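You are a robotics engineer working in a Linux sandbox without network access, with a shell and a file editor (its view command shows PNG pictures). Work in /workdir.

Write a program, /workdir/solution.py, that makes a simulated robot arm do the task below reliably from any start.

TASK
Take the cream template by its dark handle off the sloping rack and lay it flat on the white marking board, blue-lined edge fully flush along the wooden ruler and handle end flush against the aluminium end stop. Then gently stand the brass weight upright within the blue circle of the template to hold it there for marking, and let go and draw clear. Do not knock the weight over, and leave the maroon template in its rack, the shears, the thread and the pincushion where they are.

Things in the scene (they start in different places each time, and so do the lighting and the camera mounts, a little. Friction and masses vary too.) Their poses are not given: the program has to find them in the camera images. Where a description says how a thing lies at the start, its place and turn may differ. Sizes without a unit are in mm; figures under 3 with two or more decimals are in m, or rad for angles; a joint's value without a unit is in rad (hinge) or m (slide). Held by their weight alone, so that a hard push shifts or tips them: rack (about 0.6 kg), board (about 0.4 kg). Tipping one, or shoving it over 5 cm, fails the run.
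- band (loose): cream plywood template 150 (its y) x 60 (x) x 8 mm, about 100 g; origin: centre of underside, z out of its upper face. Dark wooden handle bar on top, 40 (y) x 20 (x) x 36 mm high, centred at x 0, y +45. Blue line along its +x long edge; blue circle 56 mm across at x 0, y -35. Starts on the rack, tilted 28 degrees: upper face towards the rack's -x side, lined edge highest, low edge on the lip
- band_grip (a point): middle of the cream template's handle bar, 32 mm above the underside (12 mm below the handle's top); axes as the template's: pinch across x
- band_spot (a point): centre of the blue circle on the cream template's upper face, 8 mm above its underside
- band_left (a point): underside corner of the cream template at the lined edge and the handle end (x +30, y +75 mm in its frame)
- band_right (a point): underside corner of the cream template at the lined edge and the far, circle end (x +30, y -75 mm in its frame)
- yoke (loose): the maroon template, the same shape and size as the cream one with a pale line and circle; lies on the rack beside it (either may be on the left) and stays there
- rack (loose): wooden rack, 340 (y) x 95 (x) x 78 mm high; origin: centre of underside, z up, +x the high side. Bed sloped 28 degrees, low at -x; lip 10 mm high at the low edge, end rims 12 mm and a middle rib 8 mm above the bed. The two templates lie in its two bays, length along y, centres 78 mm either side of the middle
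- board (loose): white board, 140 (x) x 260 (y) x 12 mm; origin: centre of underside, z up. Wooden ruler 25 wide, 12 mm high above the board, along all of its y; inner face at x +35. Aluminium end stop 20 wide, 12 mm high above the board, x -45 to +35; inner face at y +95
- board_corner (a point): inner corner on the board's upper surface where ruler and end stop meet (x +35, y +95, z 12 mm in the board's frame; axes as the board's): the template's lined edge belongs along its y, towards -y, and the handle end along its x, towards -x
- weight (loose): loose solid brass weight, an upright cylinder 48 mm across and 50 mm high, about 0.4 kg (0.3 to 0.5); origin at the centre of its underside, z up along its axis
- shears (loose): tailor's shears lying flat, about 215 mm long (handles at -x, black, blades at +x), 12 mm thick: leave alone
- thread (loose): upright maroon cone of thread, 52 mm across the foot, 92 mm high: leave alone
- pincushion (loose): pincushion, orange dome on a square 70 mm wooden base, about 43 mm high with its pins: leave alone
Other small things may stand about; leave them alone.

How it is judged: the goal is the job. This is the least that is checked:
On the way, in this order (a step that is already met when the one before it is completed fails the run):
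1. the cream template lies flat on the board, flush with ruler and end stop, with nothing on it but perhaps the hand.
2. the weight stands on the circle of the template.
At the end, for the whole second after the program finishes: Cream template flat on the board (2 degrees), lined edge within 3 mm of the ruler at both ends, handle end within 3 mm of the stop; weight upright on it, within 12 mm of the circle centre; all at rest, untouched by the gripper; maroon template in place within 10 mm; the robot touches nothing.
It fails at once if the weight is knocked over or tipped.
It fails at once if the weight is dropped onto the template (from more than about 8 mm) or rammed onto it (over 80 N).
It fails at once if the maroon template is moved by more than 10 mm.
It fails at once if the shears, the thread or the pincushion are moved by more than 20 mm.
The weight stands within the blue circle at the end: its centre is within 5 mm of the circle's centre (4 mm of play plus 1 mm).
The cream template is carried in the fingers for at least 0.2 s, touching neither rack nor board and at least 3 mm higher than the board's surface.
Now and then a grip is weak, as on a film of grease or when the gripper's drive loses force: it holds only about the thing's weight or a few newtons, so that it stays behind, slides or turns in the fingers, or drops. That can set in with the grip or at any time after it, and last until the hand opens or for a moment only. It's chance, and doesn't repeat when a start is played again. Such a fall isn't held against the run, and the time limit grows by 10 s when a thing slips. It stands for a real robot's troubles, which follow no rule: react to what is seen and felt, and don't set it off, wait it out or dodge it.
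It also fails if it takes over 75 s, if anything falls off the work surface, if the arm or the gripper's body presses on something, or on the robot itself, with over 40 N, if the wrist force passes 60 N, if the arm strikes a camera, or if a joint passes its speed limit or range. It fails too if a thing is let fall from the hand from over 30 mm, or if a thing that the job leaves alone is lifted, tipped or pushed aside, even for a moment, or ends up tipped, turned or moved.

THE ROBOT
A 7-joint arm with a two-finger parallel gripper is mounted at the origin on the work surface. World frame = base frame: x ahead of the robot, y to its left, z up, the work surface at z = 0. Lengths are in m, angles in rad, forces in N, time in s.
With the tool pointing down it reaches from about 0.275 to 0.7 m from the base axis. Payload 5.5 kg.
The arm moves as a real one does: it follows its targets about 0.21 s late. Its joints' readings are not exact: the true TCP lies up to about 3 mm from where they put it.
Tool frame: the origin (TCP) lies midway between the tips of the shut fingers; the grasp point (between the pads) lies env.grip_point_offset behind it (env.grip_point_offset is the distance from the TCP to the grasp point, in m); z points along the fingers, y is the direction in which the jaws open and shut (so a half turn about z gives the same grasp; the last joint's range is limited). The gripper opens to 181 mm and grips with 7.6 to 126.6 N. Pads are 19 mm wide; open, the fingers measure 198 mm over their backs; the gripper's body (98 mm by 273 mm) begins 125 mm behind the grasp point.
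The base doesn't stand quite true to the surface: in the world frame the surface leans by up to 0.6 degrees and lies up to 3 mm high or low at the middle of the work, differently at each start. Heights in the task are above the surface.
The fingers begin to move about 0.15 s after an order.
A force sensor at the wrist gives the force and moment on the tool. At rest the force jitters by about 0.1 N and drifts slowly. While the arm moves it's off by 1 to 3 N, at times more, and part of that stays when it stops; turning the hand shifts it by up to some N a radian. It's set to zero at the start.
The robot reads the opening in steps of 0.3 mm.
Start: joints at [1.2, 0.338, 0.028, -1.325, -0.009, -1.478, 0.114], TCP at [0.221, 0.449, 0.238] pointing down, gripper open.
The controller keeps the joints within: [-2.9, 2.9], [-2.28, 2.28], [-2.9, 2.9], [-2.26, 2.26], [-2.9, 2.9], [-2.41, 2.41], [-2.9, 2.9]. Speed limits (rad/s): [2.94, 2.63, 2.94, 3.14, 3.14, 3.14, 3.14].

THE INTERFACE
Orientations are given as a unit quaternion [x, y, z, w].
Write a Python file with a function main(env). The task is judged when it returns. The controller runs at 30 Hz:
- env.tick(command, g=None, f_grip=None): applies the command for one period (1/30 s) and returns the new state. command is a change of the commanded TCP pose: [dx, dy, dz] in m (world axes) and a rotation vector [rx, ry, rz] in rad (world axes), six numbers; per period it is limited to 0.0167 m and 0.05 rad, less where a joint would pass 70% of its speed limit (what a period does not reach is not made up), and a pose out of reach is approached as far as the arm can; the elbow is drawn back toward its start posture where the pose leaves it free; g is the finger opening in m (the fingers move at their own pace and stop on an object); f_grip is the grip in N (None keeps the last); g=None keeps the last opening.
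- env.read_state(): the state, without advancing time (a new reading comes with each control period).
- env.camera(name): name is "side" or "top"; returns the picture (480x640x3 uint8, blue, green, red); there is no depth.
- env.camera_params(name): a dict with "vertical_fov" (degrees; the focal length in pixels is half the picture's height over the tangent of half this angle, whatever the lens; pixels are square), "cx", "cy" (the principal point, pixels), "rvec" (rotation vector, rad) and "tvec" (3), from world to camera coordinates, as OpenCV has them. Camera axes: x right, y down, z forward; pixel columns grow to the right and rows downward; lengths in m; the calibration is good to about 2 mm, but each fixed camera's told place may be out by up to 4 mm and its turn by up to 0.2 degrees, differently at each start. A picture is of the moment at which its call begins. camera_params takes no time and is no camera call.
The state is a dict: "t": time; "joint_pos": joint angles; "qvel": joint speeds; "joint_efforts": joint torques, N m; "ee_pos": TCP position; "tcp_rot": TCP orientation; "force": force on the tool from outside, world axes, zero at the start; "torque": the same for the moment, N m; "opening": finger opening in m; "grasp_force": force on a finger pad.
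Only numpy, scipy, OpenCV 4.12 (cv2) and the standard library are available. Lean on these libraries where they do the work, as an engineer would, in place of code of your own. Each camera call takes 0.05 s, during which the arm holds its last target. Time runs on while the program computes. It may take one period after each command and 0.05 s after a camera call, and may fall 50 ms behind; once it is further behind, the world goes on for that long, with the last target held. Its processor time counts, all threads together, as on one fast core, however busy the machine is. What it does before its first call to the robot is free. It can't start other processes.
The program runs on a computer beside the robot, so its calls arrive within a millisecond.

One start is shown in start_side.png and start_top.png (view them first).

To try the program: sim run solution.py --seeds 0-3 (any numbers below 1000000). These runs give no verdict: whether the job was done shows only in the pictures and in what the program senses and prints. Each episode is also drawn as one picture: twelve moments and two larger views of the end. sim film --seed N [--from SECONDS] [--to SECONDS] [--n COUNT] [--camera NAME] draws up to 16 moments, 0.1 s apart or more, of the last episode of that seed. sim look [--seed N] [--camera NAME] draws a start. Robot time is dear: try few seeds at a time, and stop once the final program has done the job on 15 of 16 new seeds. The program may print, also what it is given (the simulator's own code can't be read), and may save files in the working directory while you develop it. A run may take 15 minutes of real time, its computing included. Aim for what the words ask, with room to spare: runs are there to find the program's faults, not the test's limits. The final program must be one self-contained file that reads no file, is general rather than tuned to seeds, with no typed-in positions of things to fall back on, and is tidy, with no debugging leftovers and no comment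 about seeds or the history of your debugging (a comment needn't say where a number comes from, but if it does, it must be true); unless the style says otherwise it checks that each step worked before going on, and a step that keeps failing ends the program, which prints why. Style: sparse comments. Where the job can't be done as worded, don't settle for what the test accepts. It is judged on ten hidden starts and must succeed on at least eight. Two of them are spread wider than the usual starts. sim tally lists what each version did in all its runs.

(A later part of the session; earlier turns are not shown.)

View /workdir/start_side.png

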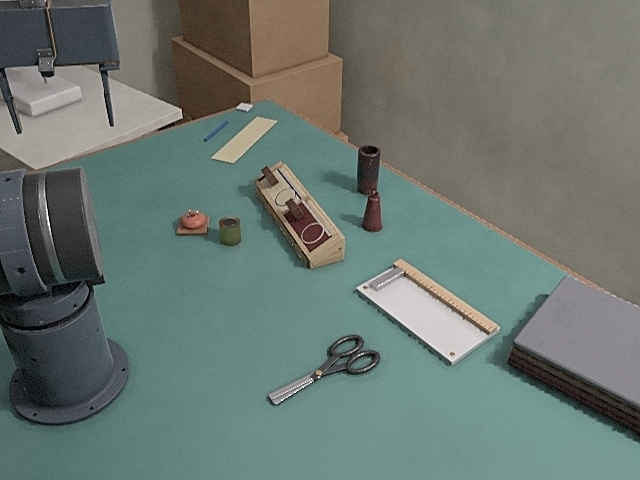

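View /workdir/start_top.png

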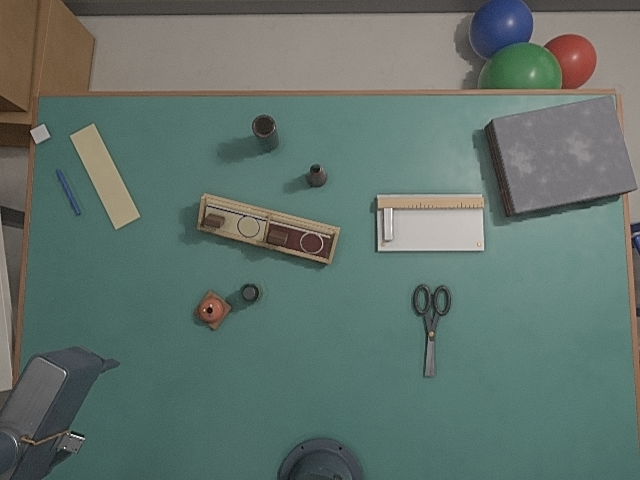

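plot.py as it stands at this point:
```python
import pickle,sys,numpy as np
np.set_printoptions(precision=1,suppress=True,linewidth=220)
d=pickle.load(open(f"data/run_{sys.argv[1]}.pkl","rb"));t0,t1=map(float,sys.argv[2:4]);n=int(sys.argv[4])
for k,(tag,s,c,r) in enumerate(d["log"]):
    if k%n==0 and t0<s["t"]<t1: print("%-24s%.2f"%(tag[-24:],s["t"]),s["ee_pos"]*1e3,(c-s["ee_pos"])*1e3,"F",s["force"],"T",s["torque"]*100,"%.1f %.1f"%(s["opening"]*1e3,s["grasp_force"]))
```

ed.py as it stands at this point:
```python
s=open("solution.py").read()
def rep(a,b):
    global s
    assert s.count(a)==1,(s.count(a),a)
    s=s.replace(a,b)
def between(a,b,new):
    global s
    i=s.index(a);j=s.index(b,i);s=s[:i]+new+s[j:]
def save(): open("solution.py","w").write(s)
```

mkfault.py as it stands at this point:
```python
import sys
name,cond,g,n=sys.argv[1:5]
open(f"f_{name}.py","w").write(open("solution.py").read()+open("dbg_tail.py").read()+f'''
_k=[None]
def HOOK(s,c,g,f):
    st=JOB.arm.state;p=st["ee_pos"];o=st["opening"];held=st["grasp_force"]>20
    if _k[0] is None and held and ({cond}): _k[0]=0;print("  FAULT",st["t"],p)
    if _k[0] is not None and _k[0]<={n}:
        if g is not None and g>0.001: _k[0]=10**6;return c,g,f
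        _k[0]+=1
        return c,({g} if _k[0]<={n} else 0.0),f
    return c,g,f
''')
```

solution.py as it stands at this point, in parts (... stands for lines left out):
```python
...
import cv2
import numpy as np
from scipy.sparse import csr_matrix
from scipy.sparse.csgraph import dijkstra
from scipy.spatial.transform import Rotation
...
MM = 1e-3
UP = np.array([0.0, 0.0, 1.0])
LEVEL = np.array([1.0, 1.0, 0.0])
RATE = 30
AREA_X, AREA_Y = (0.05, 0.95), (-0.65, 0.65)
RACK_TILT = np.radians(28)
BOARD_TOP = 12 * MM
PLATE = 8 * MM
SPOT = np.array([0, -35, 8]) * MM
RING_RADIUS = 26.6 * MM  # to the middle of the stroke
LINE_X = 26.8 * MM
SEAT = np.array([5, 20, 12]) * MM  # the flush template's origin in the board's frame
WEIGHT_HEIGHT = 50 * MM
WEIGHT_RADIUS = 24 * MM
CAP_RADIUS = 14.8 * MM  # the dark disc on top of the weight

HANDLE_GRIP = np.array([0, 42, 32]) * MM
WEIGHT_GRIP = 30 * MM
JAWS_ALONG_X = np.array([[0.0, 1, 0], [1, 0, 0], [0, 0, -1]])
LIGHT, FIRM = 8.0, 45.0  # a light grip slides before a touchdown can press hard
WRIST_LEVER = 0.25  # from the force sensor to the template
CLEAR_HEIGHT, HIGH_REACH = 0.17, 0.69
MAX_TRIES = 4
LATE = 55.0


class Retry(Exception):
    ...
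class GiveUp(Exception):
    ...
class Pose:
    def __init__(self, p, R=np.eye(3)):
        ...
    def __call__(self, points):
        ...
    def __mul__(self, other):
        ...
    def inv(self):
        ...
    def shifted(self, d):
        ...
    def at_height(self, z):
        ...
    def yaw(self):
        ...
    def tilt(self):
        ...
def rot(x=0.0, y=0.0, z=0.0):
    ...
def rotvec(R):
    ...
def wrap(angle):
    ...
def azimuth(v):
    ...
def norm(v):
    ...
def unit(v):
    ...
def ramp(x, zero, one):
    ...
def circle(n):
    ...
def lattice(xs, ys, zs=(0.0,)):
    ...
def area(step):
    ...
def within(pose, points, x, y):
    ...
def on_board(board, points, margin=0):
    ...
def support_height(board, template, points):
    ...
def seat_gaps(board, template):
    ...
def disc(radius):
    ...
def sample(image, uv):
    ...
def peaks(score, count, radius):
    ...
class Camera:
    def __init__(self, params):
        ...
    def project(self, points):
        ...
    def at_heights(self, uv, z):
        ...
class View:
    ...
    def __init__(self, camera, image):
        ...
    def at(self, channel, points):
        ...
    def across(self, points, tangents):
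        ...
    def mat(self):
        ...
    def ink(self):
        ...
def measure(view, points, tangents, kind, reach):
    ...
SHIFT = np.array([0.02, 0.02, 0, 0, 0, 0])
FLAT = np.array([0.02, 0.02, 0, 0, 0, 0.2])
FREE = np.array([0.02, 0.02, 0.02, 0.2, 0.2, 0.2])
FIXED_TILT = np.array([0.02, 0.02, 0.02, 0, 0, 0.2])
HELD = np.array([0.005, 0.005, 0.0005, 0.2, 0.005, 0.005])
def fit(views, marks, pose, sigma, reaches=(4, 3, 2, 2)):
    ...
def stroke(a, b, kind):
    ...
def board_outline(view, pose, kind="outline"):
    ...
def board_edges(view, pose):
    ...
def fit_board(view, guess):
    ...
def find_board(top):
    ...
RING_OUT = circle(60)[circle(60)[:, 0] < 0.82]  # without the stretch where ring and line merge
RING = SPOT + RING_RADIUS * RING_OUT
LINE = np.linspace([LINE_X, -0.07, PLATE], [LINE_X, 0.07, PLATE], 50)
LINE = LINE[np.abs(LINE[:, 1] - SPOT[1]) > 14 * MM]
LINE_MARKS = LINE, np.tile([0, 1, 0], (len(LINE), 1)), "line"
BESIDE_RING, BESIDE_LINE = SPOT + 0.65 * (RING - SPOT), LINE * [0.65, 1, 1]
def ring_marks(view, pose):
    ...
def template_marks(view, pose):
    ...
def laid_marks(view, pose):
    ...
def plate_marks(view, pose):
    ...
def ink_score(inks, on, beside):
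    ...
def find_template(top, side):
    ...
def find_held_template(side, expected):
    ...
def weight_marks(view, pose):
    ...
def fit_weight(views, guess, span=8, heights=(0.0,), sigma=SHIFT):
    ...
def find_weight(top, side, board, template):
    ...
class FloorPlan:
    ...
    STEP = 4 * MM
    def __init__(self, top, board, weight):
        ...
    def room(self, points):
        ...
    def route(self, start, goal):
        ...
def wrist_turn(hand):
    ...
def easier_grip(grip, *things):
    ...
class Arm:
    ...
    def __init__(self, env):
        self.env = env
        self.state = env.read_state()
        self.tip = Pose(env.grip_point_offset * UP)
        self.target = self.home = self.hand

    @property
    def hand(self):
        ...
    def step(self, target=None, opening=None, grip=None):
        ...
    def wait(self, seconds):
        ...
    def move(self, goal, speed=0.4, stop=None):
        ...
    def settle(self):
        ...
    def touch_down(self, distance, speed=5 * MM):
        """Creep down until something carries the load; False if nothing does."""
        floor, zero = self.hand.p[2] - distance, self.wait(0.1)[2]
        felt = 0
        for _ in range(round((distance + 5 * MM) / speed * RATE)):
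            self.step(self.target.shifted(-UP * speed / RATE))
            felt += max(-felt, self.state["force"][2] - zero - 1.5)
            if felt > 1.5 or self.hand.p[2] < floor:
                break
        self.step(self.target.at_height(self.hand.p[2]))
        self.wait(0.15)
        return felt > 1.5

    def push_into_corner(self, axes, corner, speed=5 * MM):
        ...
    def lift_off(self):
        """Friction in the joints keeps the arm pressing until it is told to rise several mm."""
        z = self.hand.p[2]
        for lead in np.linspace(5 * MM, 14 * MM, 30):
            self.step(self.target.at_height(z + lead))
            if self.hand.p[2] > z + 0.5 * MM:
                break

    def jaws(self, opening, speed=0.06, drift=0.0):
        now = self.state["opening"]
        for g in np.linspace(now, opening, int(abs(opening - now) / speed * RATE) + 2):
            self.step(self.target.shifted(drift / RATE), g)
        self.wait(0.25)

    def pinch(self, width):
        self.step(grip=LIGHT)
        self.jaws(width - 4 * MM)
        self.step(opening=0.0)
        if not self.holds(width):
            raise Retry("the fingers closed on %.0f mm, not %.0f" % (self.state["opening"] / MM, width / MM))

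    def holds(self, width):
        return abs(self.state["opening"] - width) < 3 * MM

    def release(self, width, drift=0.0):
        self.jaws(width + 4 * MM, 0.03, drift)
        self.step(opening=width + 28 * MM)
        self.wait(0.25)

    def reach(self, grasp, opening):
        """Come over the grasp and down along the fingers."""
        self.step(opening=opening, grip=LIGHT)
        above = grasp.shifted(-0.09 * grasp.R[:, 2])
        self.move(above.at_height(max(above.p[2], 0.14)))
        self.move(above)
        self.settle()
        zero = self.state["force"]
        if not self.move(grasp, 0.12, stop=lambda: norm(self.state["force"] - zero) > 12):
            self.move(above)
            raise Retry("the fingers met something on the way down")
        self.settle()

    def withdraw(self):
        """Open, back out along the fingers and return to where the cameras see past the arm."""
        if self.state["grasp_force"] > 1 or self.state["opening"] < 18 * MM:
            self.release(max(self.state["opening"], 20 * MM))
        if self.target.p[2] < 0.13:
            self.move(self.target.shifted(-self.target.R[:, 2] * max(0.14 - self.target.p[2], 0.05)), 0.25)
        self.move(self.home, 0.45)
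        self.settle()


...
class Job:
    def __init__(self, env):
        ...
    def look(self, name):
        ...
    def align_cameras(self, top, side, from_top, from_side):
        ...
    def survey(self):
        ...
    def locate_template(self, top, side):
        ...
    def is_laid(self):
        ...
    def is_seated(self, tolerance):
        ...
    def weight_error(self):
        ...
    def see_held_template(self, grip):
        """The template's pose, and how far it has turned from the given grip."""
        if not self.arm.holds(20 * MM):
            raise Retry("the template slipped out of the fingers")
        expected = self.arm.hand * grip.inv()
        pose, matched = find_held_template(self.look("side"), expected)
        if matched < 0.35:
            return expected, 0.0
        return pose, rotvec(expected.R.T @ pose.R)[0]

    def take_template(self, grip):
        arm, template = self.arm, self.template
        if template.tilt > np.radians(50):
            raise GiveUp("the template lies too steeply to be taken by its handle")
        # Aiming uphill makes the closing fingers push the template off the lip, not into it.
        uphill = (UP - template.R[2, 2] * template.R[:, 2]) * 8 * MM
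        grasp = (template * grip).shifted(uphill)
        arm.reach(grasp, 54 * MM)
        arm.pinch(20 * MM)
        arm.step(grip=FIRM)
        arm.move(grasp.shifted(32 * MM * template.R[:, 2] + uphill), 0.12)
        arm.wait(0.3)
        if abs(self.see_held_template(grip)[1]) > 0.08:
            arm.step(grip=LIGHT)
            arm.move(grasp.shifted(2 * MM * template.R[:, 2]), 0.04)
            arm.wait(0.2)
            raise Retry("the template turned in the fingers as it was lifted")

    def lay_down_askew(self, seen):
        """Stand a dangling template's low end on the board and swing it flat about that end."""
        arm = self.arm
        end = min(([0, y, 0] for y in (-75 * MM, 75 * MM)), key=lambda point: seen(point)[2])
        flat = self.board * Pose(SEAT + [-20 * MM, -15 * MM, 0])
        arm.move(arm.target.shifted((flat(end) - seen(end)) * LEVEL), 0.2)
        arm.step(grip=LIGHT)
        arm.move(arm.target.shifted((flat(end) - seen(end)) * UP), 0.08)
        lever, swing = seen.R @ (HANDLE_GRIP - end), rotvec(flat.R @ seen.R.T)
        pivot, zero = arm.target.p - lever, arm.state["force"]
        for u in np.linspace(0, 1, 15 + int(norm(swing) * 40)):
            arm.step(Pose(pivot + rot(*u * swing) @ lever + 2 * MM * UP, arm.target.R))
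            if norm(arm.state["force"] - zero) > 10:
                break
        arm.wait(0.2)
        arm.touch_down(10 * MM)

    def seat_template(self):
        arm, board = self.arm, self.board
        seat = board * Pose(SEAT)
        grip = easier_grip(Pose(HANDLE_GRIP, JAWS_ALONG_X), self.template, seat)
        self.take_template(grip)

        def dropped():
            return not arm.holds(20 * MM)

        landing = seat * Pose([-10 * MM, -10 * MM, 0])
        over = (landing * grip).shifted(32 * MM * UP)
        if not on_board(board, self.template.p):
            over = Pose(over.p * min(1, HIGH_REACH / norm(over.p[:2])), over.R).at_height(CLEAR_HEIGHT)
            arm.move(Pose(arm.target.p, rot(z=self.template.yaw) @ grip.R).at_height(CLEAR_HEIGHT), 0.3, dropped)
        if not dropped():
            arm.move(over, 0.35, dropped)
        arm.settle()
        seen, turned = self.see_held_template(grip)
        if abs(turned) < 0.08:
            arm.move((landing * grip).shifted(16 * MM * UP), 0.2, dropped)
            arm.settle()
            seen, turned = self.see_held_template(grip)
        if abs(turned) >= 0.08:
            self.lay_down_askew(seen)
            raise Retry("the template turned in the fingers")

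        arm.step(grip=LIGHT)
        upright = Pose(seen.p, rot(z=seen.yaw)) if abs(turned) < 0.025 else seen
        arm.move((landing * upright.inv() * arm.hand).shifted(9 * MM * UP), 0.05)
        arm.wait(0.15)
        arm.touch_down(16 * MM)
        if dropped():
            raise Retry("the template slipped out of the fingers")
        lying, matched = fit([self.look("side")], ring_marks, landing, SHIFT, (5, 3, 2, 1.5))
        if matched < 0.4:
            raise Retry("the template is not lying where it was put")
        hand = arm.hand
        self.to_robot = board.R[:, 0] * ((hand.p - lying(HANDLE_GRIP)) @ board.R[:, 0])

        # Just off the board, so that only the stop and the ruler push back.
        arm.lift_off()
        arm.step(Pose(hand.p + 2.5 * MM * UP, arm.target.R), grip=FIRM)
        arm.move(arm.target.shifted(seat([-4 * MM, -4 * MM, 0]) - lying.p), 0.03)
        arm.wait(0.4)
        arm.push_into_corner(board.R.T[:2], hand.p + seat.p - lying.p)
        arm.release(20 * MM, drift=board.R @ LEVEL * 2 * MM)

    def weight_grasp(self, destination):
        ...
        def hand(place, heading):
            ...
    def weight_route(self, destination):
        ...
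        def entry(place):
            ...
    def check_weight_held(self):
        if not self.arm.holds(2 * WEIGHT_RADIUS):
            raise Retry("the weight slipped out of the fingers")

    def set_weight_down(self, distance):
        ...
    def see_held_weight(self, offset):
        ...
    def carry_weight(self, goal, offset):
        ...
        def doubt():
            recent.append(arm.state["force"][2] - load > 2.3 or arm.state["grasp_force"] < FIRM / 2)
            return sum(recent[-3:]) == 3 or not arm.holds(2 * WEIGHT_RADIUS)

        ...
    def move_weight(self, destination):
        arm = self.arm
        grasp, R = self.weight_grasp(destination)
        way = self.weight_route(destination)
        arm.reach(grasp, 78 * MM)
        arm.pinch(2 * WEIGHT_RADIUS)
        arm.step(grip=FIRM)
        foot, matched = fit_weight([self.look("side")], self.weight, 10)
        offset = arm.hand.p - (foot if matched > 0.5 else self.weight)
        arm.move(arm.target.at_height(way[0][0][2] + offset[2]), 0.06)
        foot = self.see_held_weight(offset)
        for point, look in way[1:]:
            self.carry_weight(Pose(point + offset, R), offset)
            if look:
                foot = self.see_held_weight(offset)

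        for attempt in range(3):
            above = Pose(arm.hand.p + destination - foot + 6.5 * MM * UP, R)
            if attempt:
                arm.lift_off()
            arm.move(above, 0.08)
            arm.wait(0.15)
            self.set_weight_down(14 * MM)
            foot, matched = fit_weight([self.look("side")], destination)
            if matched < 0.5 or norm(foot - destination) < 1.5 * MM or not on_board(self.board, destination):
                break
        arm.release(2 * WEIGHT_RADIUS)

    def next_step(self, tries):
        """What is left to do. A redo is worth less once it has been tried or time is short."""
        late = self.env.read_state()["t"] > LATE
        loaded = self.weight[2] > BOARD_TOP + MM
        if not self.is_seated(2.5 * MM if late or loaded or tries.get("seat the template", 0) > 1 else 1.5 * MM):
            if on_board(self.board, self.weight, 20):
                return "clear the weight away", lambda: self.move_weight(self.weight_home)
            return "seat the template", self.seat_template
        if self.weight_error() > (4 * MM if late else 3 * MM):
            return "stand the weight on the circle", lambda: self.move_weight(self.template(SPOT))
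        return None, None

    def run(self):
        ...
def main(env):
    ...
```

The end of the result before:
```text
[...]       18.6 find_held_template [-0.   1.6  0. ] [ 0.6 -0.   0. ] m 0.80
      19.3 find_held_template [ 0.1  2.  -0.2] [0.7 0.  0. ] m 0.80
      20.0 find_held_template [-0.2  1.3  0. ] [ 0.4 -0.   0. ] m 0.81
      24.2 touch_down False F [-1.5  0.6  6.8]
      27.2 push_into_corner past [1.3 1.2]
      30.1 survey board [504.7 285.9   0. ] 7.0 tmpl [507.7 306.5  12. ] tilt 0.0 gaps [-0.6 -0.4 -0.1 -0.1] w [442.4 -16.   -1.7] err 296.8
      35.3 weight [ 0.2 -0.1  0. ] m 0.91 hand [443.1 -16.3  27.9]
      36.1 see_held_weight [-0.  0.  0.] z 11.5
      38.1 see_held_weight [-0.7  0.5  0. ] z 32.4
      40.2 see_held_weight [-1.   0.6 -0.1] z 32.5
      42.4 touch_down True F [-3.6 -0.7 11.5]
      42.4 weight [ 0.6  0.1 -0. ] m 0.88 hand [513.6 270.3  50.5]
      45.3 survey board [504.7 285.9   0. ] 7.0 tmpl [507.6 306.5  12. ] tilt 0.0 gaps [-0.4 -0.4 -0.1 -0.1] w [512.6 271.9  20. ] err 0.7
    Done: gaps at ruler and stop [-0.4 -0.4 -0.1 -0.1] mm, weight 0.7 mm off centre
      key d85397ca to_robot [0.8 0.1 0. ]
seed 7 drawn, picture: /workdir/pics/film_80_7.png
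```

```bash
cd /workdir; python3 plot.py 14feb8e8 5.2 6.5 2; echo; python3 plot.py 74cfe384 19.0 20.4 2; echo; python3 plot.py d85397ca 19.8 24.3 5;echo;  python3 plot.py 4e71903e 29.4 30.6 2; sim film --seed 2 --from 7.5 --to 9 --n 12
```

```text
jaws.wait               5.26 [508.8 -98.8  65.7] [-0.1 -0.4 -0.2] F [ 0.3 -0.2 -0.4] T [18.8 77.1  0.6] 22.4 0.0
jaws.wait               5.33 [508.7 -98.8  65.7] [ 0.  -0.5 -0.2] F [-0.1  0.3 -0.3] T [26.3 91.6  0.1] 20.1 8.0
jaws.wait               5.39 [508.7 -98.8  65.7] [ 0.  -0.4 -0.2] F [-0.2  0.8 -1.2] T [41.1 94.3  7.4] 20.1 8.0
jaws.wait               5.46 [508.7 -98.8  65.8] [ 0.  -0.4 -0.2] F [-0.   1.  -1.3] T [47.7 97.4 10.4] 20.1 8.0
t_template.take_template5.53 [508.7 -98.8  65.8] [-0.  -0.4 -0.3] F [-0.3  0.6 -0.9] T [ 36.3 101.    2.6] 19.7 25.3
take_template.move      5.59 [508.8 -98.9  65.9] [-0.2 -0.3  0.1] F [ 0.   0.7 -1.1] T [37.8 99.3  3.7] 20.1 8.7
take_template.move      5.66 [508.7 -98.9  66. ] [-0.8 -0.1  1.8] F [ 0.1  0.4 -1.4] T [24.4 94.7 -1.6] 20.1 8.1
take_template.move      5.72 [508.2 -98.9  66.2] [-1.6  0.2  4.9] F [ 0.6 -0.2 -0.8] T [22.4 88.   0.9] 20.1 8.1
take_template.move      5.79 [507.  -99.   66.6] [-2.2  0.7  9.4] F [ 2.4 -0.6  0.1] T [ 0.7 16.3  6.3] 20.1 8.1
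take_template.move      5.86 [505.4 -98.9  68.3] [-3.1  1.2 13.9] F [ 1.8 -1.2 -1.2] T [ 1.1 27.3  6.4] 20.1 8.1
take_template.move      5.92 [503.5 -98.3  72.1] [-3.2  1.1 15.7] F [ 0.1 -1.  -2.2] T [13.2 71.9  7.8] 20.1 8.1
take_template.move      5.99 [501.8 -98.   77.8] [-3.1  1.1 14. ] F [ 0.  -0.7 -1.3] T [22.6 94.2 -1.8] 20.1 8.1
take_template.move      6.06 [500.8 -97.6  84.1] [-3.   0.9 10.3] F [ 0.5  0.5 -1.6] T [21.9 95.  -2.7] 19.7 8.1
take_template.wait      6.12 [500.1 -96.9  89.5] [-2.8  0.4  6. ] F [-3.   0.3  0.4] T [ 36.  145.2   1.1] 17.7 2.9
take_template.wait      6.19 [499.6 -96.2  93.2] [-2.3 -0.3  2.3] F [-0.4  0.6  0.4] T [19.4 74.3  1.3] 4.4 0.0
take_template.wait      6.26 [499.2 -95.7  95.1] [-1.9 -0.8  0.5] F [0.1 0.1 0.3] T [17.7 75.4  0. ] 1.0 0.0
take_template.wait      6.33 [498.5 -95.5  95.5] [-1.2 -1.   0. ] F [-0.2 -0.1 -0.2] T [16.5 76.9  0.1] 0.3 0.0
take_template.wait      6.39 [498.  -95.6  95.5] [-0.7 -0.9  0.1] F [ 0.2 -0.5 -0.2] T [17.1 77.8 -0.1] 0.3 0.0
release.jaws            6.46 [497.6 -95.9  95.4] [-0.3 -0.6  0.1] F [-0.2 -0.4 -0.5] T [17.8 77.7 -0.6] 0.3 0.0

pinch.jaws              19.04 [591.  -96.   29.4] [ 2.4 -0.6  1.1] F [-0.   0.1  0. ] T [ 34.2 -13.    0. ] 28.2 0.0
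jaws.wait               19.11 [591.  -95.9  29.3] [ 2.4 -0.6  1.2] F [0.2 0.1 0.2] T [ 34.2 -12.6  -0.5] 24.5 0.0
jaws.wait               19.18 [590.9 -95.8  29.2] [ 2.4 -0.7  1.3] F [-0.3  0.6  0.2] T [43.8 -7.2 -2.2] 20.7 0.2
jaws.wait               19.24 [590.9 -95.8  29.1] [ 2.4 -0.7  1.4] F [0. 0. 1.] T [ 30.6 -13.3   0.7] 20.1 7.9
jaws.wait               19.31 [590.9 -95.8  29. ] [ 2.4 -0.7  1.5] F [0.1 0.4 2. ] T [26.9 -9.5 -0.6] 20.1 7.9
take_template.pinch     19.38 [591.  -95.8  28.9] [ 2.4 -0.7  1.5] F [0.1 0.6 3.2] T [23.8 -6.3 -2.1] 20.1 7.9
take_template.move      19.44 [590.8 -95.7  28.8] [ 2.5 -0.9  1.7] F [ 0.7 -0.   0.2] T [ 28.7 -23.7   3.3] 20.1 4.2
take_template.move      19.51 [590.8 -95.5  28.7] [ 2.6 -0.9  2.9] F [ 0.1 -0.1 -0.7] T [ 34.9 -12.9   0.1] 20.1 4.0
take_template.move      19.57 [591.2 -95.5  29.3] [ 2.4 -0.4  5.1] F [-0.2 -0.2 -0.9] T [36.6 -9.5 -1.4] 20.1 4.0
take_template.move      19.64 [591.8 -95.3  30.3] [1.9 0.1 8.4] F [ 0.3 -0.6 -0.9] T [ 37.  -12.5  -1.2] 20.1 4.0
take_template.move      19.71 [590.7 -95.   32. ] [ 3.4  0.8 12.5] F [ 0.5 -0.7 -0.5] T [ 36.5 -25.6   2.9] 20.1 4.0
take_template.move      19.77 [588.  -94.8  34.9] [ 6.5  1.6 16.2] F [-0.4 -0.7 -1.1] T [37.  -4.8 -1.3] 20.1 4.0
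take_template.move      19.84 [588.2 -94.1  40.1] [ 6.5  1.7 16.2] F [-1.1 -1.2 -0.9] T [39.2 -3.3 -3.9] 20.1 4.0
take_template.move      19.91 [590.3 -93.3  46.4] [ 4.6  1.5 13.3] F [-1.6  0.2 -1. ] T [ 37.8 -10.4  -1. ] 20.1 4.0
take_template.move      19.98 [592.1 -92.5  52.2] [2.9 1.  9.5] F [-0.1 -0.6  0.1] T [ 36.5 -11.4  -0.3] 19.7 3.8
take_template.wait      20.04 [593.  -91.9  56.6] [2.  0.5 5.5] F [-0.1  0.1  0.9] T [ 33.8 -13.1  -0.3] 6.5 0.0
take_template.wait      20.11 [593.3 -91.5  59.2] [1.8 0.1 2.9] F [0.  0.  0.4] T [ 34.2 -11.9  -0.6] 1.7 0.0
take_template.wait      20.18 [593.2 -91.3  60.5] [ 1.8 -0.2  1.6] F [ 0.2 -0.   0. ] T [ 34.3 -12.   -0.2] 0.3 0.0
take_template.wait      20.24 [592.9 -91.1  60.9] [ 2.1 -0.4  1.2] F [ 0.  -0.  -0.3] T [ 34.1 -11.4  -0.9] 0.3 0.0
release.jaws            20.31 [592.8 -90.9  61. ] [ 2.2 -0.5  1.1] F [ 0.  -0.2 -0.1] T [ 34.2 -11.6  -0.4] 0.3 0.0
release.jaws            20.38 [592.8 -90.8  61.1] [ 2.3 -0.7  1. ] F [-0.  -0.2 -0.4] T [ 34.7 -12.1  -0.5] 0.3 0.0

settle.wait             19.94 [489.3 335.1  49.2] [ 0.6 -1.3 -0.7] F [-0.9  0.5 -1.2] T [2.4 2.4 0.4] 19.7 44.9
seat_template.move      20.16 [489.7 334.6  48.5] [ 0.2 -0.9 -0.2] F [-0.1  0.8 -0.2] T [3.9 2.2 0.1] 20.1 8.0
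seat_template.move      20.32 [490.4 333.5  48.2] [-0.3 -0.3 -2.9] F [-0.4  0.4 -0.5] T [ 3.3  0.6 -0.5] 20.1 8.0
seat_template.move      20.49 [490.5 333.   45.3] [-0.1 -0.4 -3.5] F [-0.6  0.4 -0.3] T [4.  0.2 0.8] 20.1 8.0
seat_template.wait      20.66 [490.3 332.3  42. ] [ 0.1  0.2 -0.7] F [-0.4  0.3 -0.9] T [2.1 0.9 0.4] 20.1 8.0
g.touch_down            20.82 [490.6 332.2  41.4] [-0.1  0.3 -0.2] F [-0.4  0.5 -0.4] T [ 0.8  2.9 -1. ] 20.1 8.0
g.touch_down            20.99 [490.5 332.5  41.2] [-0.1 -0.  -0.9] F [-0.4  0.4 -0.5] T [-0.1  0.  -0.3] 20.1 8.0
g.touch_down            21.16 [490.4 332.6  40.3] [ 0.1 -0.1 -0.8] F [-0.2  0.3  0.8] T [  2.9 -12.1   0.9] 20.1 8.0
g.touch_down            21.32 [490.5 332.2  39.3] [-0.   0.4 -0.6] F [-0.7  0.6  0.8] T [5.6 2.2 1.6] 20.1 8.0
g.touch_down            21.49 [490.6 331.9  38.4] [-0.1  0.6 -0.6] F [-1.2  0.2  1.2] T [1.  7.8 1. ] 20.1 8.0
g.touch_down            21.66 [490.6 331.8  37.6] [-0.2  0.7 -0.6] F [-0.7  0.6  0.7] T [1.2 9.2 0. ] 20.1 8.0
g.touch_down            21.82 [490.7 331.8  36.8] [-0.2  0.8 -0.6] F [-0.7  0.1  1. ] T [ 1.3 11.1 -1. ] 20.1 8.0
g.touch_down            21.99 [490.8 331.7  36. ] [-0.3  0.8 -0.6] F [-0.8  0.6  0.9] T [ 0.7 10.6 -0.5] 20.1 8.0
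g.touch_down            22.16 [490.8 331.6  35.1] [-0.4  0.9 -0.6] F [-1.   0.2  0.6] T [ 0.7 10.8 -1.1] 20.1 8.0
g.touch_down            22.32 [490.9 331.5  34.3] [-0.4  1.  -0.6] F [-0.8  0.1  0.8] T [ 1.  10.9 -0.7] 20.1 8.0
g.touch_down            22.49 [490.9 331.4  33.5] [-0.5  1.1 -0.6] F [-0.7  0.2  0.7] T [ 0.2 10.5 -1. ] 20.1 8.0
g.touch_down            22.66 [491.  331.4  32.6] [-0.6  1.2 -0.6] F [-0.6  0.3  0.6] T [ 1.1 10.1 -0.8] 20.1 8.0
g.touch_down            22.82 [491.1 331.3  31.8] [-0.6  1.2 -0.6] F [-0.9  0.5  1.1] T [ 1.2 10.2 -0.3] 20.1 8.0
g.touch_down            22.99 [491.1 331.2  30.9] [-0.7  1.3 -0.6] F [-0.9  0.1  0.8] T [ 1.  10.7 -0.9] 20.1 8.0
g.touch_down            23.16 [491.1 331.3  30.1] [-0.7  1.2 -0.7] F [-0.4  0.2  0.9] T [-4.6 -8.7 -1.2] 20.1 8.0
g.touch_down            23.32 [490.9 331.8  29.3] [-0.4  0.7 -0.7] F [0.1 0.2 0.2] T [ -0.3 -17.6   0.3] 20.1 8.0
g.touch_down            23.49 [490.7 331.9  28.5] [-0.3  0.6 -0.7] F [-0.1  0.6  0.4] T [  3.1 -16.6   1.2] 20.1 8.0
g.touch_down            23.66 [490.7 331.9  27.6] [-0.3  0.7 -0.7] F [-0.   0.   0.7] T [  4.3 -17.1   0.8] 20.1 8.0
g.touch_down            23.82 [490.5 332.   26.8] [-0.   0.5 -0.6] F [-0.   0.7  0.5] T [  3.3 -16.3   1.2] 20.1 8.0
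g.touch_down            23.99 [490.5 332.   25.9] [-0.   0.5 -0.6] F [-0.1  0.5  0.4] T [  2.9 -10.4   1. ] 20.1 8.0
touch_down.wait         24.16 [490.4 332.   25.6] [0.  0.5 0.4] F [-1.5  0.6  6.8] T [12.6  9.2  0.3] 20.1 11.5

carry_weight.move       29.43 [432.4 -43.4  33.9] [ 6.3 26.2 -1.4] F [-0.7 -0.5 -2.8] T [ 0.  -1.   0.2] 47.3 45.0
carry_weight.move       29.49 [435.  -33.4  34.6] [ 5.9 26.3 -2. ] F [-0.4 -0.5 -2.7] T [0.7 0.3 0.6] 47.3 45.0
carry_weight.move       29.56 [437.9 -23.2  35.4] [ 5.5 26.4 -2.8] F [-0.7 -0.5 -3. ] T [ 0.1  0.1 -0. ] 47.3 45.0
carry_weight.move       29.62 [440.8 -13.   36.3] [ 4.9 26.3 -3.6] F [-0.5  0.1 -4.2] T [ 0.6 -0.5 -0.2] 47.3 45.0
carry_weight.move       29.69 [443.4  -2.8  36.8] [ 4.6 26.2 -4.1] F [ 1.5 -0.2 -3.4] T [ 0.5 -0.2 -0. ] 47.3 45.0
carry_weight.move       29.76 [445.8   7.4  37. ] [ 4.6 26.2 -4.2] F [ 1.1 -0.9 -1.1] T [-1.   0.5 -0.2] 48.3 0.2
carry_weight.move       29.82 [448.3  17.5  37.1] [ 4.5 26.3 -4.2] F [-1.2 -0.7  5.1] T [ -96.3 -166.     2.5] 51.0 5.7
settle.wait             29.89 [450.7  27.7  37.2] [ 3.3 21.1 -4.3] F [ 1.8 -0.4 -1.7] T [ 3.2 -3.2 -0.1] 51.7 0.0
settle.wait             29.96 [452.7  36.9  37.1] [ 1.3 12.  -4.2] F [ 0.6 -0.2 -0.6] T [ 1.3 -5.   0.1] 52.0 0.1
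settle.wait             30.02 [453.6  43.1  36.5] [ 0.4  5.8 -3.6] F [ 0.6 -0.  -0.1] T [ 6.5 -7.4  0.3] 52.0 0.1
settle.wait             30.09 [453.6  45.9  35.7] [ 0.4  2.9 -2.8] F [ 0.6 -0.5  0.4] T [ -4.4 -15.8   0.6] 52.0 0.3
see_held_weight.settle  30.16 [453.3  46.8  35. ] [ 0.7  2.  -2.1] F [ 2.2 -0.3  0.9] T [ -8.8 -42.2   3.1] 51.3 0.7
see_held_weight.settle  30.23 [453.3  47.1  34.6] [ 0.7  1.8 -1.7] F [ 1.4 -0.3  0.4] T [ -4.6 -26.6   1.3] 41.8 0.4
withdraw.move           30.29 [453.1  47.3  34.3] [ 1.   1.6 -1.4] F [1.3 2.8 0.4] T [ 63.3 -31.8  -0.5] 28.6 9.4
withdraw.move           30.36 [452.9  47.6  34.1] [1.1 1.3 1.4] F [ 0.5  0.3 -0.4] T [ 0.8 -5.6  0.3] 14.3 0.0
withdraw.move           30.43 [452.1  47.6  34.3] [1.9 1.3 7.4] F [ 0.2  0.5 -0.8] T [ 11.8 -12.    0.7] 3.7 0.3
withdraw.move           30.49 [451.   47.2  35.4] [ 3.   1.7 16.1] F [ 0.8  0.1 -1.5] T [  9.  -11.1   0.6] 1.0 0.2
withdraw.move           30.56 [449.9  47.1  39.1] [ 4.1  1.8 25.6] F [ 0.4  0.2 -2.7] T [ 12.5 -10.1  -0. ] 0.3 0.3
picture: /workdir/pics/part_0_2.png
```

View /workdir/pics/part_0_2.png

```bash
cd /workdir; python3 plot.py 14feb8e8 18.0 20.5 8;  python3 plot.py 14feb8e8 34.9 35.6 1
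```

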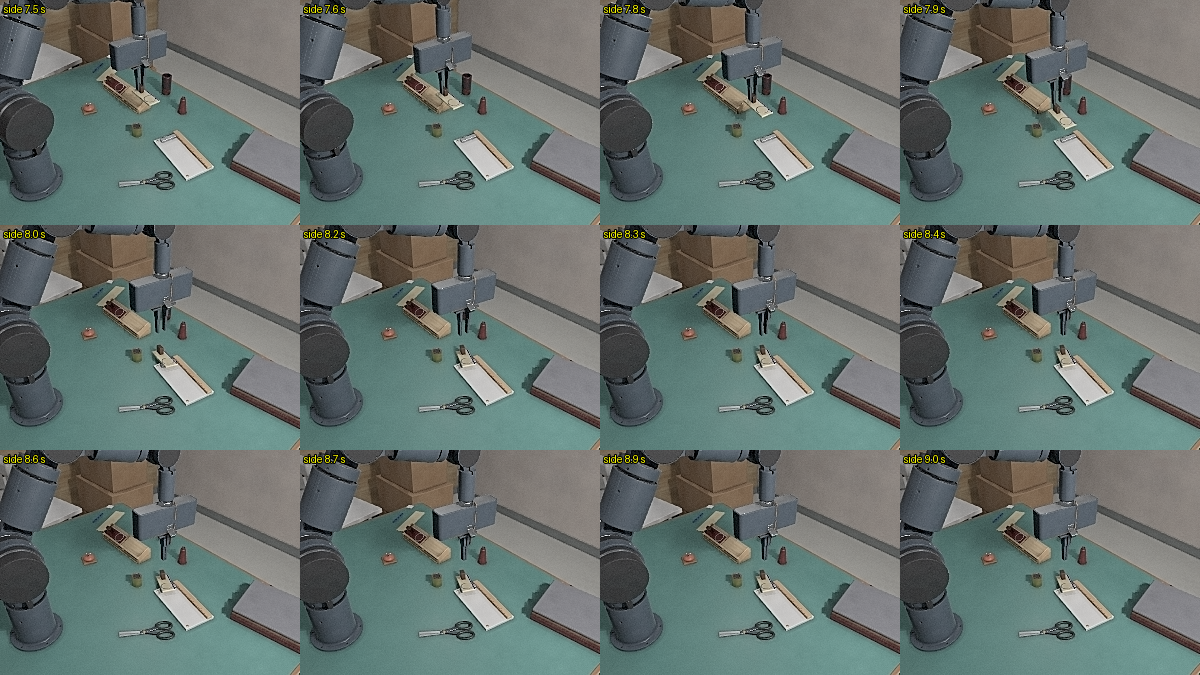

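```text
seat_template.move      18.08 [520.3 -22.1 160.9] [13.2 61.1 -2.4] F [ 2.4 -2.7 -0.3] T [-3.1  1.3  1. ] 19.7 44.7
seat_template.move      18.35 [545.7  65.3 161.4] [13.1 62.6 -2.9] F [-0.5 -2.9 -3.4] T [0.7 1.3 0.2] 19.7 44.7
seat_template.move      18.62 [571.3 153.9 162. ] [12.7 62.7 -3.5] F [ 0.   1.2 -1.3] T [2.  2.4 0.1] 20.1 8.1
seat_template.move      18.88 [594.3 236.8 161.1] [ 5.3 34.1 -2.6] F [-0.3 -1.6 -0.6] T [19.7 -4.1  0.5] 20.1 8.0
settle.wait             19.15 [600.9 266.  158.8] [-1.   6.1 -0.3] F [ 1.  -0.2 -1.3] T [ 4.3 -0.6  0. ] 20.1 8.1
seat_template.settle    19.42 [600.9 270.5 159. ] [-1.   1.6 -0.5] F [-0.1 -0.6 -1.4] T [ 0.7  1.4 -0.2] 20.1 8.1
settle.move             19.68 [601.6 271.  158.1] [-0.7  0.5  0.1] F [ 0.6 -0.5 -0.8] T [1.2 0.1 0.5] 20.1 8.1
settle.move             19.95 [600.3 270.  157.5] [-0.4  2.1  1. ] F [ 0.4 -0.1 -1.2] T [ 2.4 -0.1  0.3] 20.1 8.1
settle.wait             20.22 [600.2 270.6 157.3] [-0.3  1.6  1.2] F [ 0.7 -0.1 -0.9] T [ 2.2 -1.9 -0.1] 20.1 8.1
pinch.jaws              34.92 [410.8 126.9  18.3] [0.2 0.8 1.2] F [-0.   0.  -0.1] T [-0.2 -0.9  0.2] 60.9 0.0
pinch.jaws              34.95 [410.7 126.9  18.3] [0.3 0.7 1.3] F [ 0.1  0.2 -0.1] T [-0.6 -1.   0.4] 58.8 0.0
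pinch.jaws              34.98 [410.7 127.   18.2] [0.3 0.7 1.3] F [ 0.2 -0.2 -0. ] T [-0.4 -0.5  0.3] 56.8 0.0
pinch.jaws              35.02 [410.6 127.   18.1] [0.4 0.7 1.4] F [0.1 0.1 0.1] T [-0.5 -1.3  0.4] 54.7 0.0
jaws.wait               35.05 [410.6 127.   18.1] [0.5 0.6 1.4] F [-0.1  0.6 -0.1] T [ 5.3  2.4 -0.7] 52.7 0.0
jaws.wait               35.08 [410.6 126.8  18.1] [0.4 0.8 1.5] F [-0.   0.  -0.1] T [-2.  -0.9 -0.4] 50.7 0.0
jaws.wait               35.12 [410.7 126.6  18.1] [0.3 1.  1.5] F [ 0.2  0.1 -0. ] T [-1.  -0.9 -0.4] 49.0 0.0
jaws.wait               35.15 [410.7 126.5  18. ] [0.3 1.1 1.5] F [-0.6  1.4  2. ] T [34.2 13.1 -0.3] 47.9 8.1
jaws.wait               35.18 [410.7 126.5  18. ] [0.3 1.1 1.5] F [-1.5  1.7  5.7] T [40.8 39.4 -1.1] 47.9 8.0
jaws.wait               35.22 [410.7 126.5  18. ] [0.3 1.1 1.5] F [-2.7  2.1  8.5] T [50.9 76.8 -2.1] 47.9 8.0
jaws.wait               35.25 [410.8 126.5  18. ] [0.3 1.1 1.6] F [-2.8  2.  11.2] T [50.8 85.7 -2. ] 47.9 8.0
jaws.wait               35.28 [410.8 126.5  18. ] [0.3 1.1 1.6] F [-3.6  1.9 14. ] T [ 48.  105.9  -2.8] 47.9 8.0
move_weight.pinch       35.32 [410.8 126.5  17.9] [0.2 1.2 1.6] F [-0.1  0.6  1. ] T [15.   1.7  0.1] 47.9 8.0
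<lambda>.move_weight    35.35 [410.8 126.4  17.9] [0.2 1.2 1.7] F [0.  2.3 6.1] T [58.7 -0.4 -0.9] 47.3 45.0
move_weight.move        35.43 [410.8 126.4  17.8] [0.2 1.2 1.7] F [-1.9  1.3  8.8] T [33.3 51.6 -0.7] 47.3 45.0
move_weight.move        35.47 [410.8 126.4  17.8] [0.2 1.2 1.9] F [-2.5  1.2  8.7] T [29.4 68.3 -1.3] 47.3 45.0
move_weight.move        35.50 [410.8 126.4  17.8] [0.2 1.2 2.3] F [-2.9  1.4  8.9] T [28.2 80.9 -1.8] 47.3 45.0
move_weight.move        35.53 [410.8 126.4  17.8] [0.2 1.2 2.9] F [-2.7  1.1  8.4] T [26.6 75.3 -0.7] 47.3 45.0
move_weight.move        35.57 [410.9 126.4  17.8] [0.2 1.2 3.7] F [-2.5  1.5  8.4] T [32.6 70.9 -1.7] 47.3 45.0
```

```bash
cd /workdir; python3 - <<'E'
from ed import *
import ed
between("    def pinch(","    def reach(",'''    def pinch(self, width):
        """The fingers stop just short of the width, so they cannot squeeze out what slips."""
        self.width = width
        self.step(grip=LIGHT)
        self.jaws(width - 3 * MM)
        if not self.holding():
            raise Retry("the fingers closed on %.0f mm, not %.0f" % (self.state["opening"] / MM, width / MM))

    def holding(self):
        return -1.8 * MM < self.state["opening"] - self.width < 3 * MM

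    def release(self, drift=0.0):
        opening = max(self.width, self.state["opening"])
        self.jaws(opening + 4 * MM, 0.03, drift)
        self.step(opening=opening + 20 * MM + self.width / 8)
        self.wait(0.25)
        self.width = None

''')
rep('''        if self.state["grasp_force"] > 1 or self.state["opening"] < 18 * MM:
            self.release(max(self.state["opening"], 20 * MM))
''','''        if self.width:
            self.release()
''')
rep("        self.target = self.home = self.hand\n","        self.target = self.home = self.hand\n        self.width = None  # of what the fingers were last closed on\n")
s=ed.s
s=s.replace("arm.holds(20 * MM)","arm.holding()").replace("arm.holds(2 * WEIGHT_RADIUS)","arm.holding()").replace("arm.release(20 * MM, drift","arm.release(drift").replace("arm.release(2 * WEIGHT_RADIUS)","arm.release()")
s=s.replace("LIGHT + 2","LIGHT").replace("LIGHT, FIRM = 8.0, 45.0","LIGHT, FIRM = 9.0, 45.0")
ed.s=s
rep('''zero - 1.5)
            if felt > 1.5 or''','''zero - 1.0)
            if felt > 1.5 or''')
rep('''        """Friction in the joints keeps the arm pressing until it is told to rise several mm."""''','''        """Rise just clear and firm the grip. Friction in the joints keeps the arm pressing
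        until it is told to rise several mm."""''')
rep('''            if self.hand.p[2] > z + 0.5 * MM:
                break
''','''            if self.hand.p[2] > z + 0.5 * MM:
                break
        self.step(grip=FIRM)
''')
rep('''        arm.pinch(20 * MM)
        arm.step(grip=FIRM)
''','''        arm.pinch(HANDLE_WIDTH)
        arm.lift_off()
''')
rep("HANDLE_GRIP = ","HANDLE_WIDTH = 20 * MM\nHANDLE_GRIP = ")
rep("arm.target.R), grip=FIRM)","arm.target.R))")
rep('''        arm.pinch(2 * WEIGHT_RADIUS)
        arm.step(grip=FIRM)
''','''        arm.pinch(2 * WEIGHT_RADIUS)
''')
rep("        arm.move(arm.target.at_height(way[0][0][2] + offset[2]), 0.06)","        arm.lift_off()\n        arm.move(arm.target.at_height(way[0][0][2] + offset[2]), 0.06)")
between("        for attempt in range(3):","    def next_step",'''        above = Pose(arm.hand.p + destination - foot + 6.5 * MM * UP, R)
        for attempt in range(3):
            if attempt:
                arm.lift_off()
            arm.move(above, 0.08)
            arm.wait(0.15)
            self.set_weight_down(14 * MM)
            foot, matched = fit_weight([self.look("side")], destination)
            tolerance = 3 * MM if self.is_late() else (1.6 + 0.4 * attempt) * MM
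            if matched < 0.5 or norm(foot - destination) < tolerance or not on_board(self.board, destination):
                break
            above = above.shifted(destination - foot).at_height(arm.hand.p[2] + 6.5 * MM)
        arm.release()

    def is_late(self):
        return self.env.read_state()["t"] > LATE

''')
rep('''        late = self.env.read_state()["t"] > LATE
        loaded = self.weight''','''        late = self.is_late()
        loaded = self.weight''')
rep("arm.touch_down(16 * MM)","arm.touch_down(15 * MM)")
ed.save()
E
cat solution.py dbg_tail.py > f_e.py; cat >> f_e.py <<'E'
_tt=Job.take_template;_n=[0]
def tt(s,grip):
    _n[0]+=1
    if _n[0]>1: return _tt(s,grip)
    sh=Job.see_held_template;Job.see_held_template=lambda a,b:(None,0.)
    _tt(s,Pose(grip.p,rot(x=-.65)@grip.R));Job.see_held_template=sh
    s.arm.move(s.arm.target.shifted(.06*UP))
Job.take_template=tt
E
python3 mkfault.py c "o>.04 and p[1]<.0" 0.0495 5
python3 mkfault.py a "o<.03 and p[2]>.15 and p[1]<.17" 0.028 12
python3 mkfault.py d "o>.04 and p[1]>.19" 0.0495 5
r(){ sim run f_$1.py --seeds $2 | grep -v -E "^1 run|printed" > out$1.txt; }
r e 6 & r c 8 & r a 5 & r d 10 & wait; cat oute.txt outc.txt outa.txt outd.txt
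```

```text
seed 6: ran (45.83 s, 1.68 s of it while the program computed)
  peaks (forces smoothed over 0.04 s; joint_speed as a share of its limit): {'wrist_N': 14.62, 'joint_speed': 0.63}
      0.0 survey board [506.6 249.5   0. ] -10.9 tmpl [ 581.6 -103.7   42.2] tilt 28.0 gaps [-127.3 -136.5  351.1  354.3] w [451.1  60.6  -1.1] err 238.5
    7.2 s, trying to seat the template: the template slipped out of the fingers
      10.1 survey board [506.6 249.5   0. ] -10.9 tmpl [582.5 -97.2  42.2] tilt 28.0 gaps [-126.9 -136.2  344.6  347.8] w [450.8  60.2  -0.7] err 233.4
      16.4 find_held_template [-2.  -2.8  2.8] [ 1.1  0.  -0.3] m 0.97
      19.9 find_held_template [-0.3  3.9 -0. ] [ 1.1  0.  -0.1] m 0.84
      21.0 find_held_template [-0.5  2.6 -0. ] [ 1.3  0.  -0.1] m 0.89
      23.8 touch_down True F [-3.   0.2 13.6]
      26.8 push_into_corner past [0.9 0.9]
      29.8 survey board [508.2 251.6   0. ] -11.1 tmpl [517.6 270.2  12. ] tilt 0.0 gaps [-0.5 -0.7 -0.1 -0. ] w [450.8  60.1  -0.5] err 186.8
      34.7 weight [-0.3  1.1 -0. ] m 0.87 hand [450.   59.6  27.8]
      35.6 see_held_weight [-0.   0.   0.3] z 12.9
      36.9 see_held_weight [-0.2  0.2  0.5] z 32.7
      39.0 see_held_weight [-0.8  0.5  0.9] z 33.3
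      41.2 touch_down True F [-4.  -0.5 11.5]
      41.2 weight [ 0.6 -0.3 -0. ] m 0.94 hand [511.3 233.3  47.9]
      44.2 survey board [508.3 251.6   0. ] -11.1 tmpl [517.6 270.1  12. ] tilt 0.0 gaps [-0.4 -0.7 -0.   0.1] w [511.9 235.3  20. ] err 1.1
    Done: gaps at ruler and stop [-0.4 -0.7 -0.   0.1] mm, weight 1.1 mm off centre
      key f0bcaf3f to_robot [-0.1  0.   0. ]
seed 6 drawn, picture: /workdir/pics/film_86_6.png
seed 8: stopped at 29.72 s: the force at the wrist passed 60 N (29.72 s, 0.92 s of it while the program computed)
  peaks (forces smoothed over 0.04 s; joint_speed as a share of its limit): {'wrist_N': 60.05, 'joint_speed': 0.56}
      0.0 survey board [ 647.2 -216.9   -0. ] 12.3 tmpl [520.8 176.4  42.8] tilt 28.0 gaps [  25.7   74.2 -378.6 -395.7] w [412.3 134.6  -0.9] err 113.1
      5.9 find_held_template [-2.  -1.1 -0.3] [-0.2  0.  -0.2] m 0.97
      8.7 find_held_template [-3.6  0.3 -0. ] [ 0.6  0.1 -0. ] m 0.75
      9.9 find_held_template [-3.5  0.5 -0. ] [ 0.7  0.1 -0. ] m 0.80
      12.7 touch_down True F [-2.   1.6 12.2]
      15.6 push_into_corner past [0.6 1.2]
      19.3 survey board [ 647.9 -214.4    0. ] 11.9 tmpl [ 649.2 -193.7   12. ] tilt 0.0 gaps [-0.4 -0.5  0.   0. ] w [412.2 134.7  -1.1] err 437.7
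      24.0 weight [ 1.5 -1.6 -0. ] m 0.89 hand [414.9 136.2  29.3]
      25.1 see_held_weight [ 0.1 -0.   0.2] z 13.3
      FAULT 26.325 [ 0.4 -0.   0. ]
      26.9 see_held_weight [ 2.5 -1.7 -7.9] z 7.6
      FORCE carry_weight.move 27.27 [ 1.2  8.9 24.8]
      FORCE carry_weight.move 28.31 [-7.3  4.5 26.9]
      28.9 see_held_weight [ 0.7 -0.7 -7.9] z 7.6
      FORCE carry_weight.move 29.32 [-9.8  8.1 43.7]
      key fc574004 to_robot [2.8 0.6 0. ]
seed 8 drawn, picture: /workdir/pics/film_84_8.png
seed 5: stopped at 35.81 s: the force at the wrist passed 60 N (35.81 s, 1.5 s of it while the program computed)
  peaks (forces smoothed over 0.04 s; joint_speed as a share of its limit): {'wrist_N': 85.56, 'joint_speed': 0.7}
      0.0 survey board [ 636.6 -226.7   -0. ] 5.4 tmpl [572.8 285.7  48.2] tilt 28.0 gaps [  37.6   11.  -499.7 -490.3] w [430.  -94.2   1.2] err 379.6
      7.3 find_held_template [ 0.2  5.7 -2.9] [ 1.9  0.  -0.1] m 0.92
      FAULT 8.85 [0.6 0.2 0.2]
    10.4 s, trying to seat the template: the template slipped out of the fingers
      14.8 survey board [ 636.6 -226.7    0. ] 5.4 tmpl [440.8 716.   20.7] tilt 28.3 gaps [ 207.7   61.5 -902.3 -850.7] w [430.  -94.1   1.1] err 812.2
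    26.0 s, trying to seat the template: the arm does not reach its target
      31.2 survey board [ 636.5 -226.7    0. ] 5.4 tmpl [625.8 138.2  35.7] tilt 9.4 gaps [ -14.9  -21.7 -345.6 -342.1] w [429.9 -94.2   1.1] err 285.3
      FORCE reach.move 35.78 [-3.6  6.4 39.3]
      key 7f28bfec to_robot [0. 0. 0.]
seed 5 drawn, picture: /workdir/pics/film_87_5.png
seed 10: ran (39.58 s, 1.23 s of it while the program computed)
  peaks (forces smoothed over 0.04 s; joint_speed as a share of its limit): {'wrist_N': 16.73, 'joint_speed': 0.67}
      0.0 survey board [587.2 200.3   0. ] -4.1 tmpl [ 512.8 -315.4   41.8] tilt 28.0 gaps [ 23.6  70.4 551.8 535.2] w [437.6  18.9   0.1] err 373.2
      9.0 find_held_template [-3.8 -0.2 -0. ] [0.5 0.  0. ] m 1.00
      12.9 find_held_template [-3.   0.4 -0. ] [-0.1  0.1  0. ] m 0.82
      14.1 find_held_template [-3.   0.9  0. ] [ 0.5  0.  -0. ] m 0.87
      16.6 touch_down True F [-1.9 -1.   7.8]
      19.8 push_into_corner past [2.  0.6]
      22.9 survey board [589.7 201.1   0. ] -4.5 tmpl [596.9 220.7  12. ] tilt 0.0 gaps [-0.8 -0.6 -0.  -0.1] w [437.6  18.6   0.2] err 230.0
      28.1 weight [-1.9  1.3  0. ] m 0.91 hand [439.7  19.2  28.8]
      29.0 see_held_weight [-0.2  0.1  0.2] z 13.6
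      30.5 see_held_weight [-0.2  0.2  0.2] z 32.4
      32.6 see_held_weight [-0.6  0.4 -0. ] z 32.5
      34.9 touch_down True F [-4.  -0.2 12.9]
      34.9 weight [-0.3  0.8 -0. ] m 0.92 hand [598.7 185.6  48.6]
      38.0 survey board [589.7 201.1   0. ] -4.5 tmpl [596.8 220.4  12. ] tilt 0.0 gaps [-0.5 -0.7  0.2  0.3] w [594.2 187.1  20. ] err 1.6
    Done: gaps at ruler and stop [-0.5 -0.7  0.2  0.3] mm, weight 1.6 mm off centre
      key 048683ba to_robot [ 3.2 -0.2  0. ]
seed 10 drawn, picture: /workdir/pics/film_85_10.png
```

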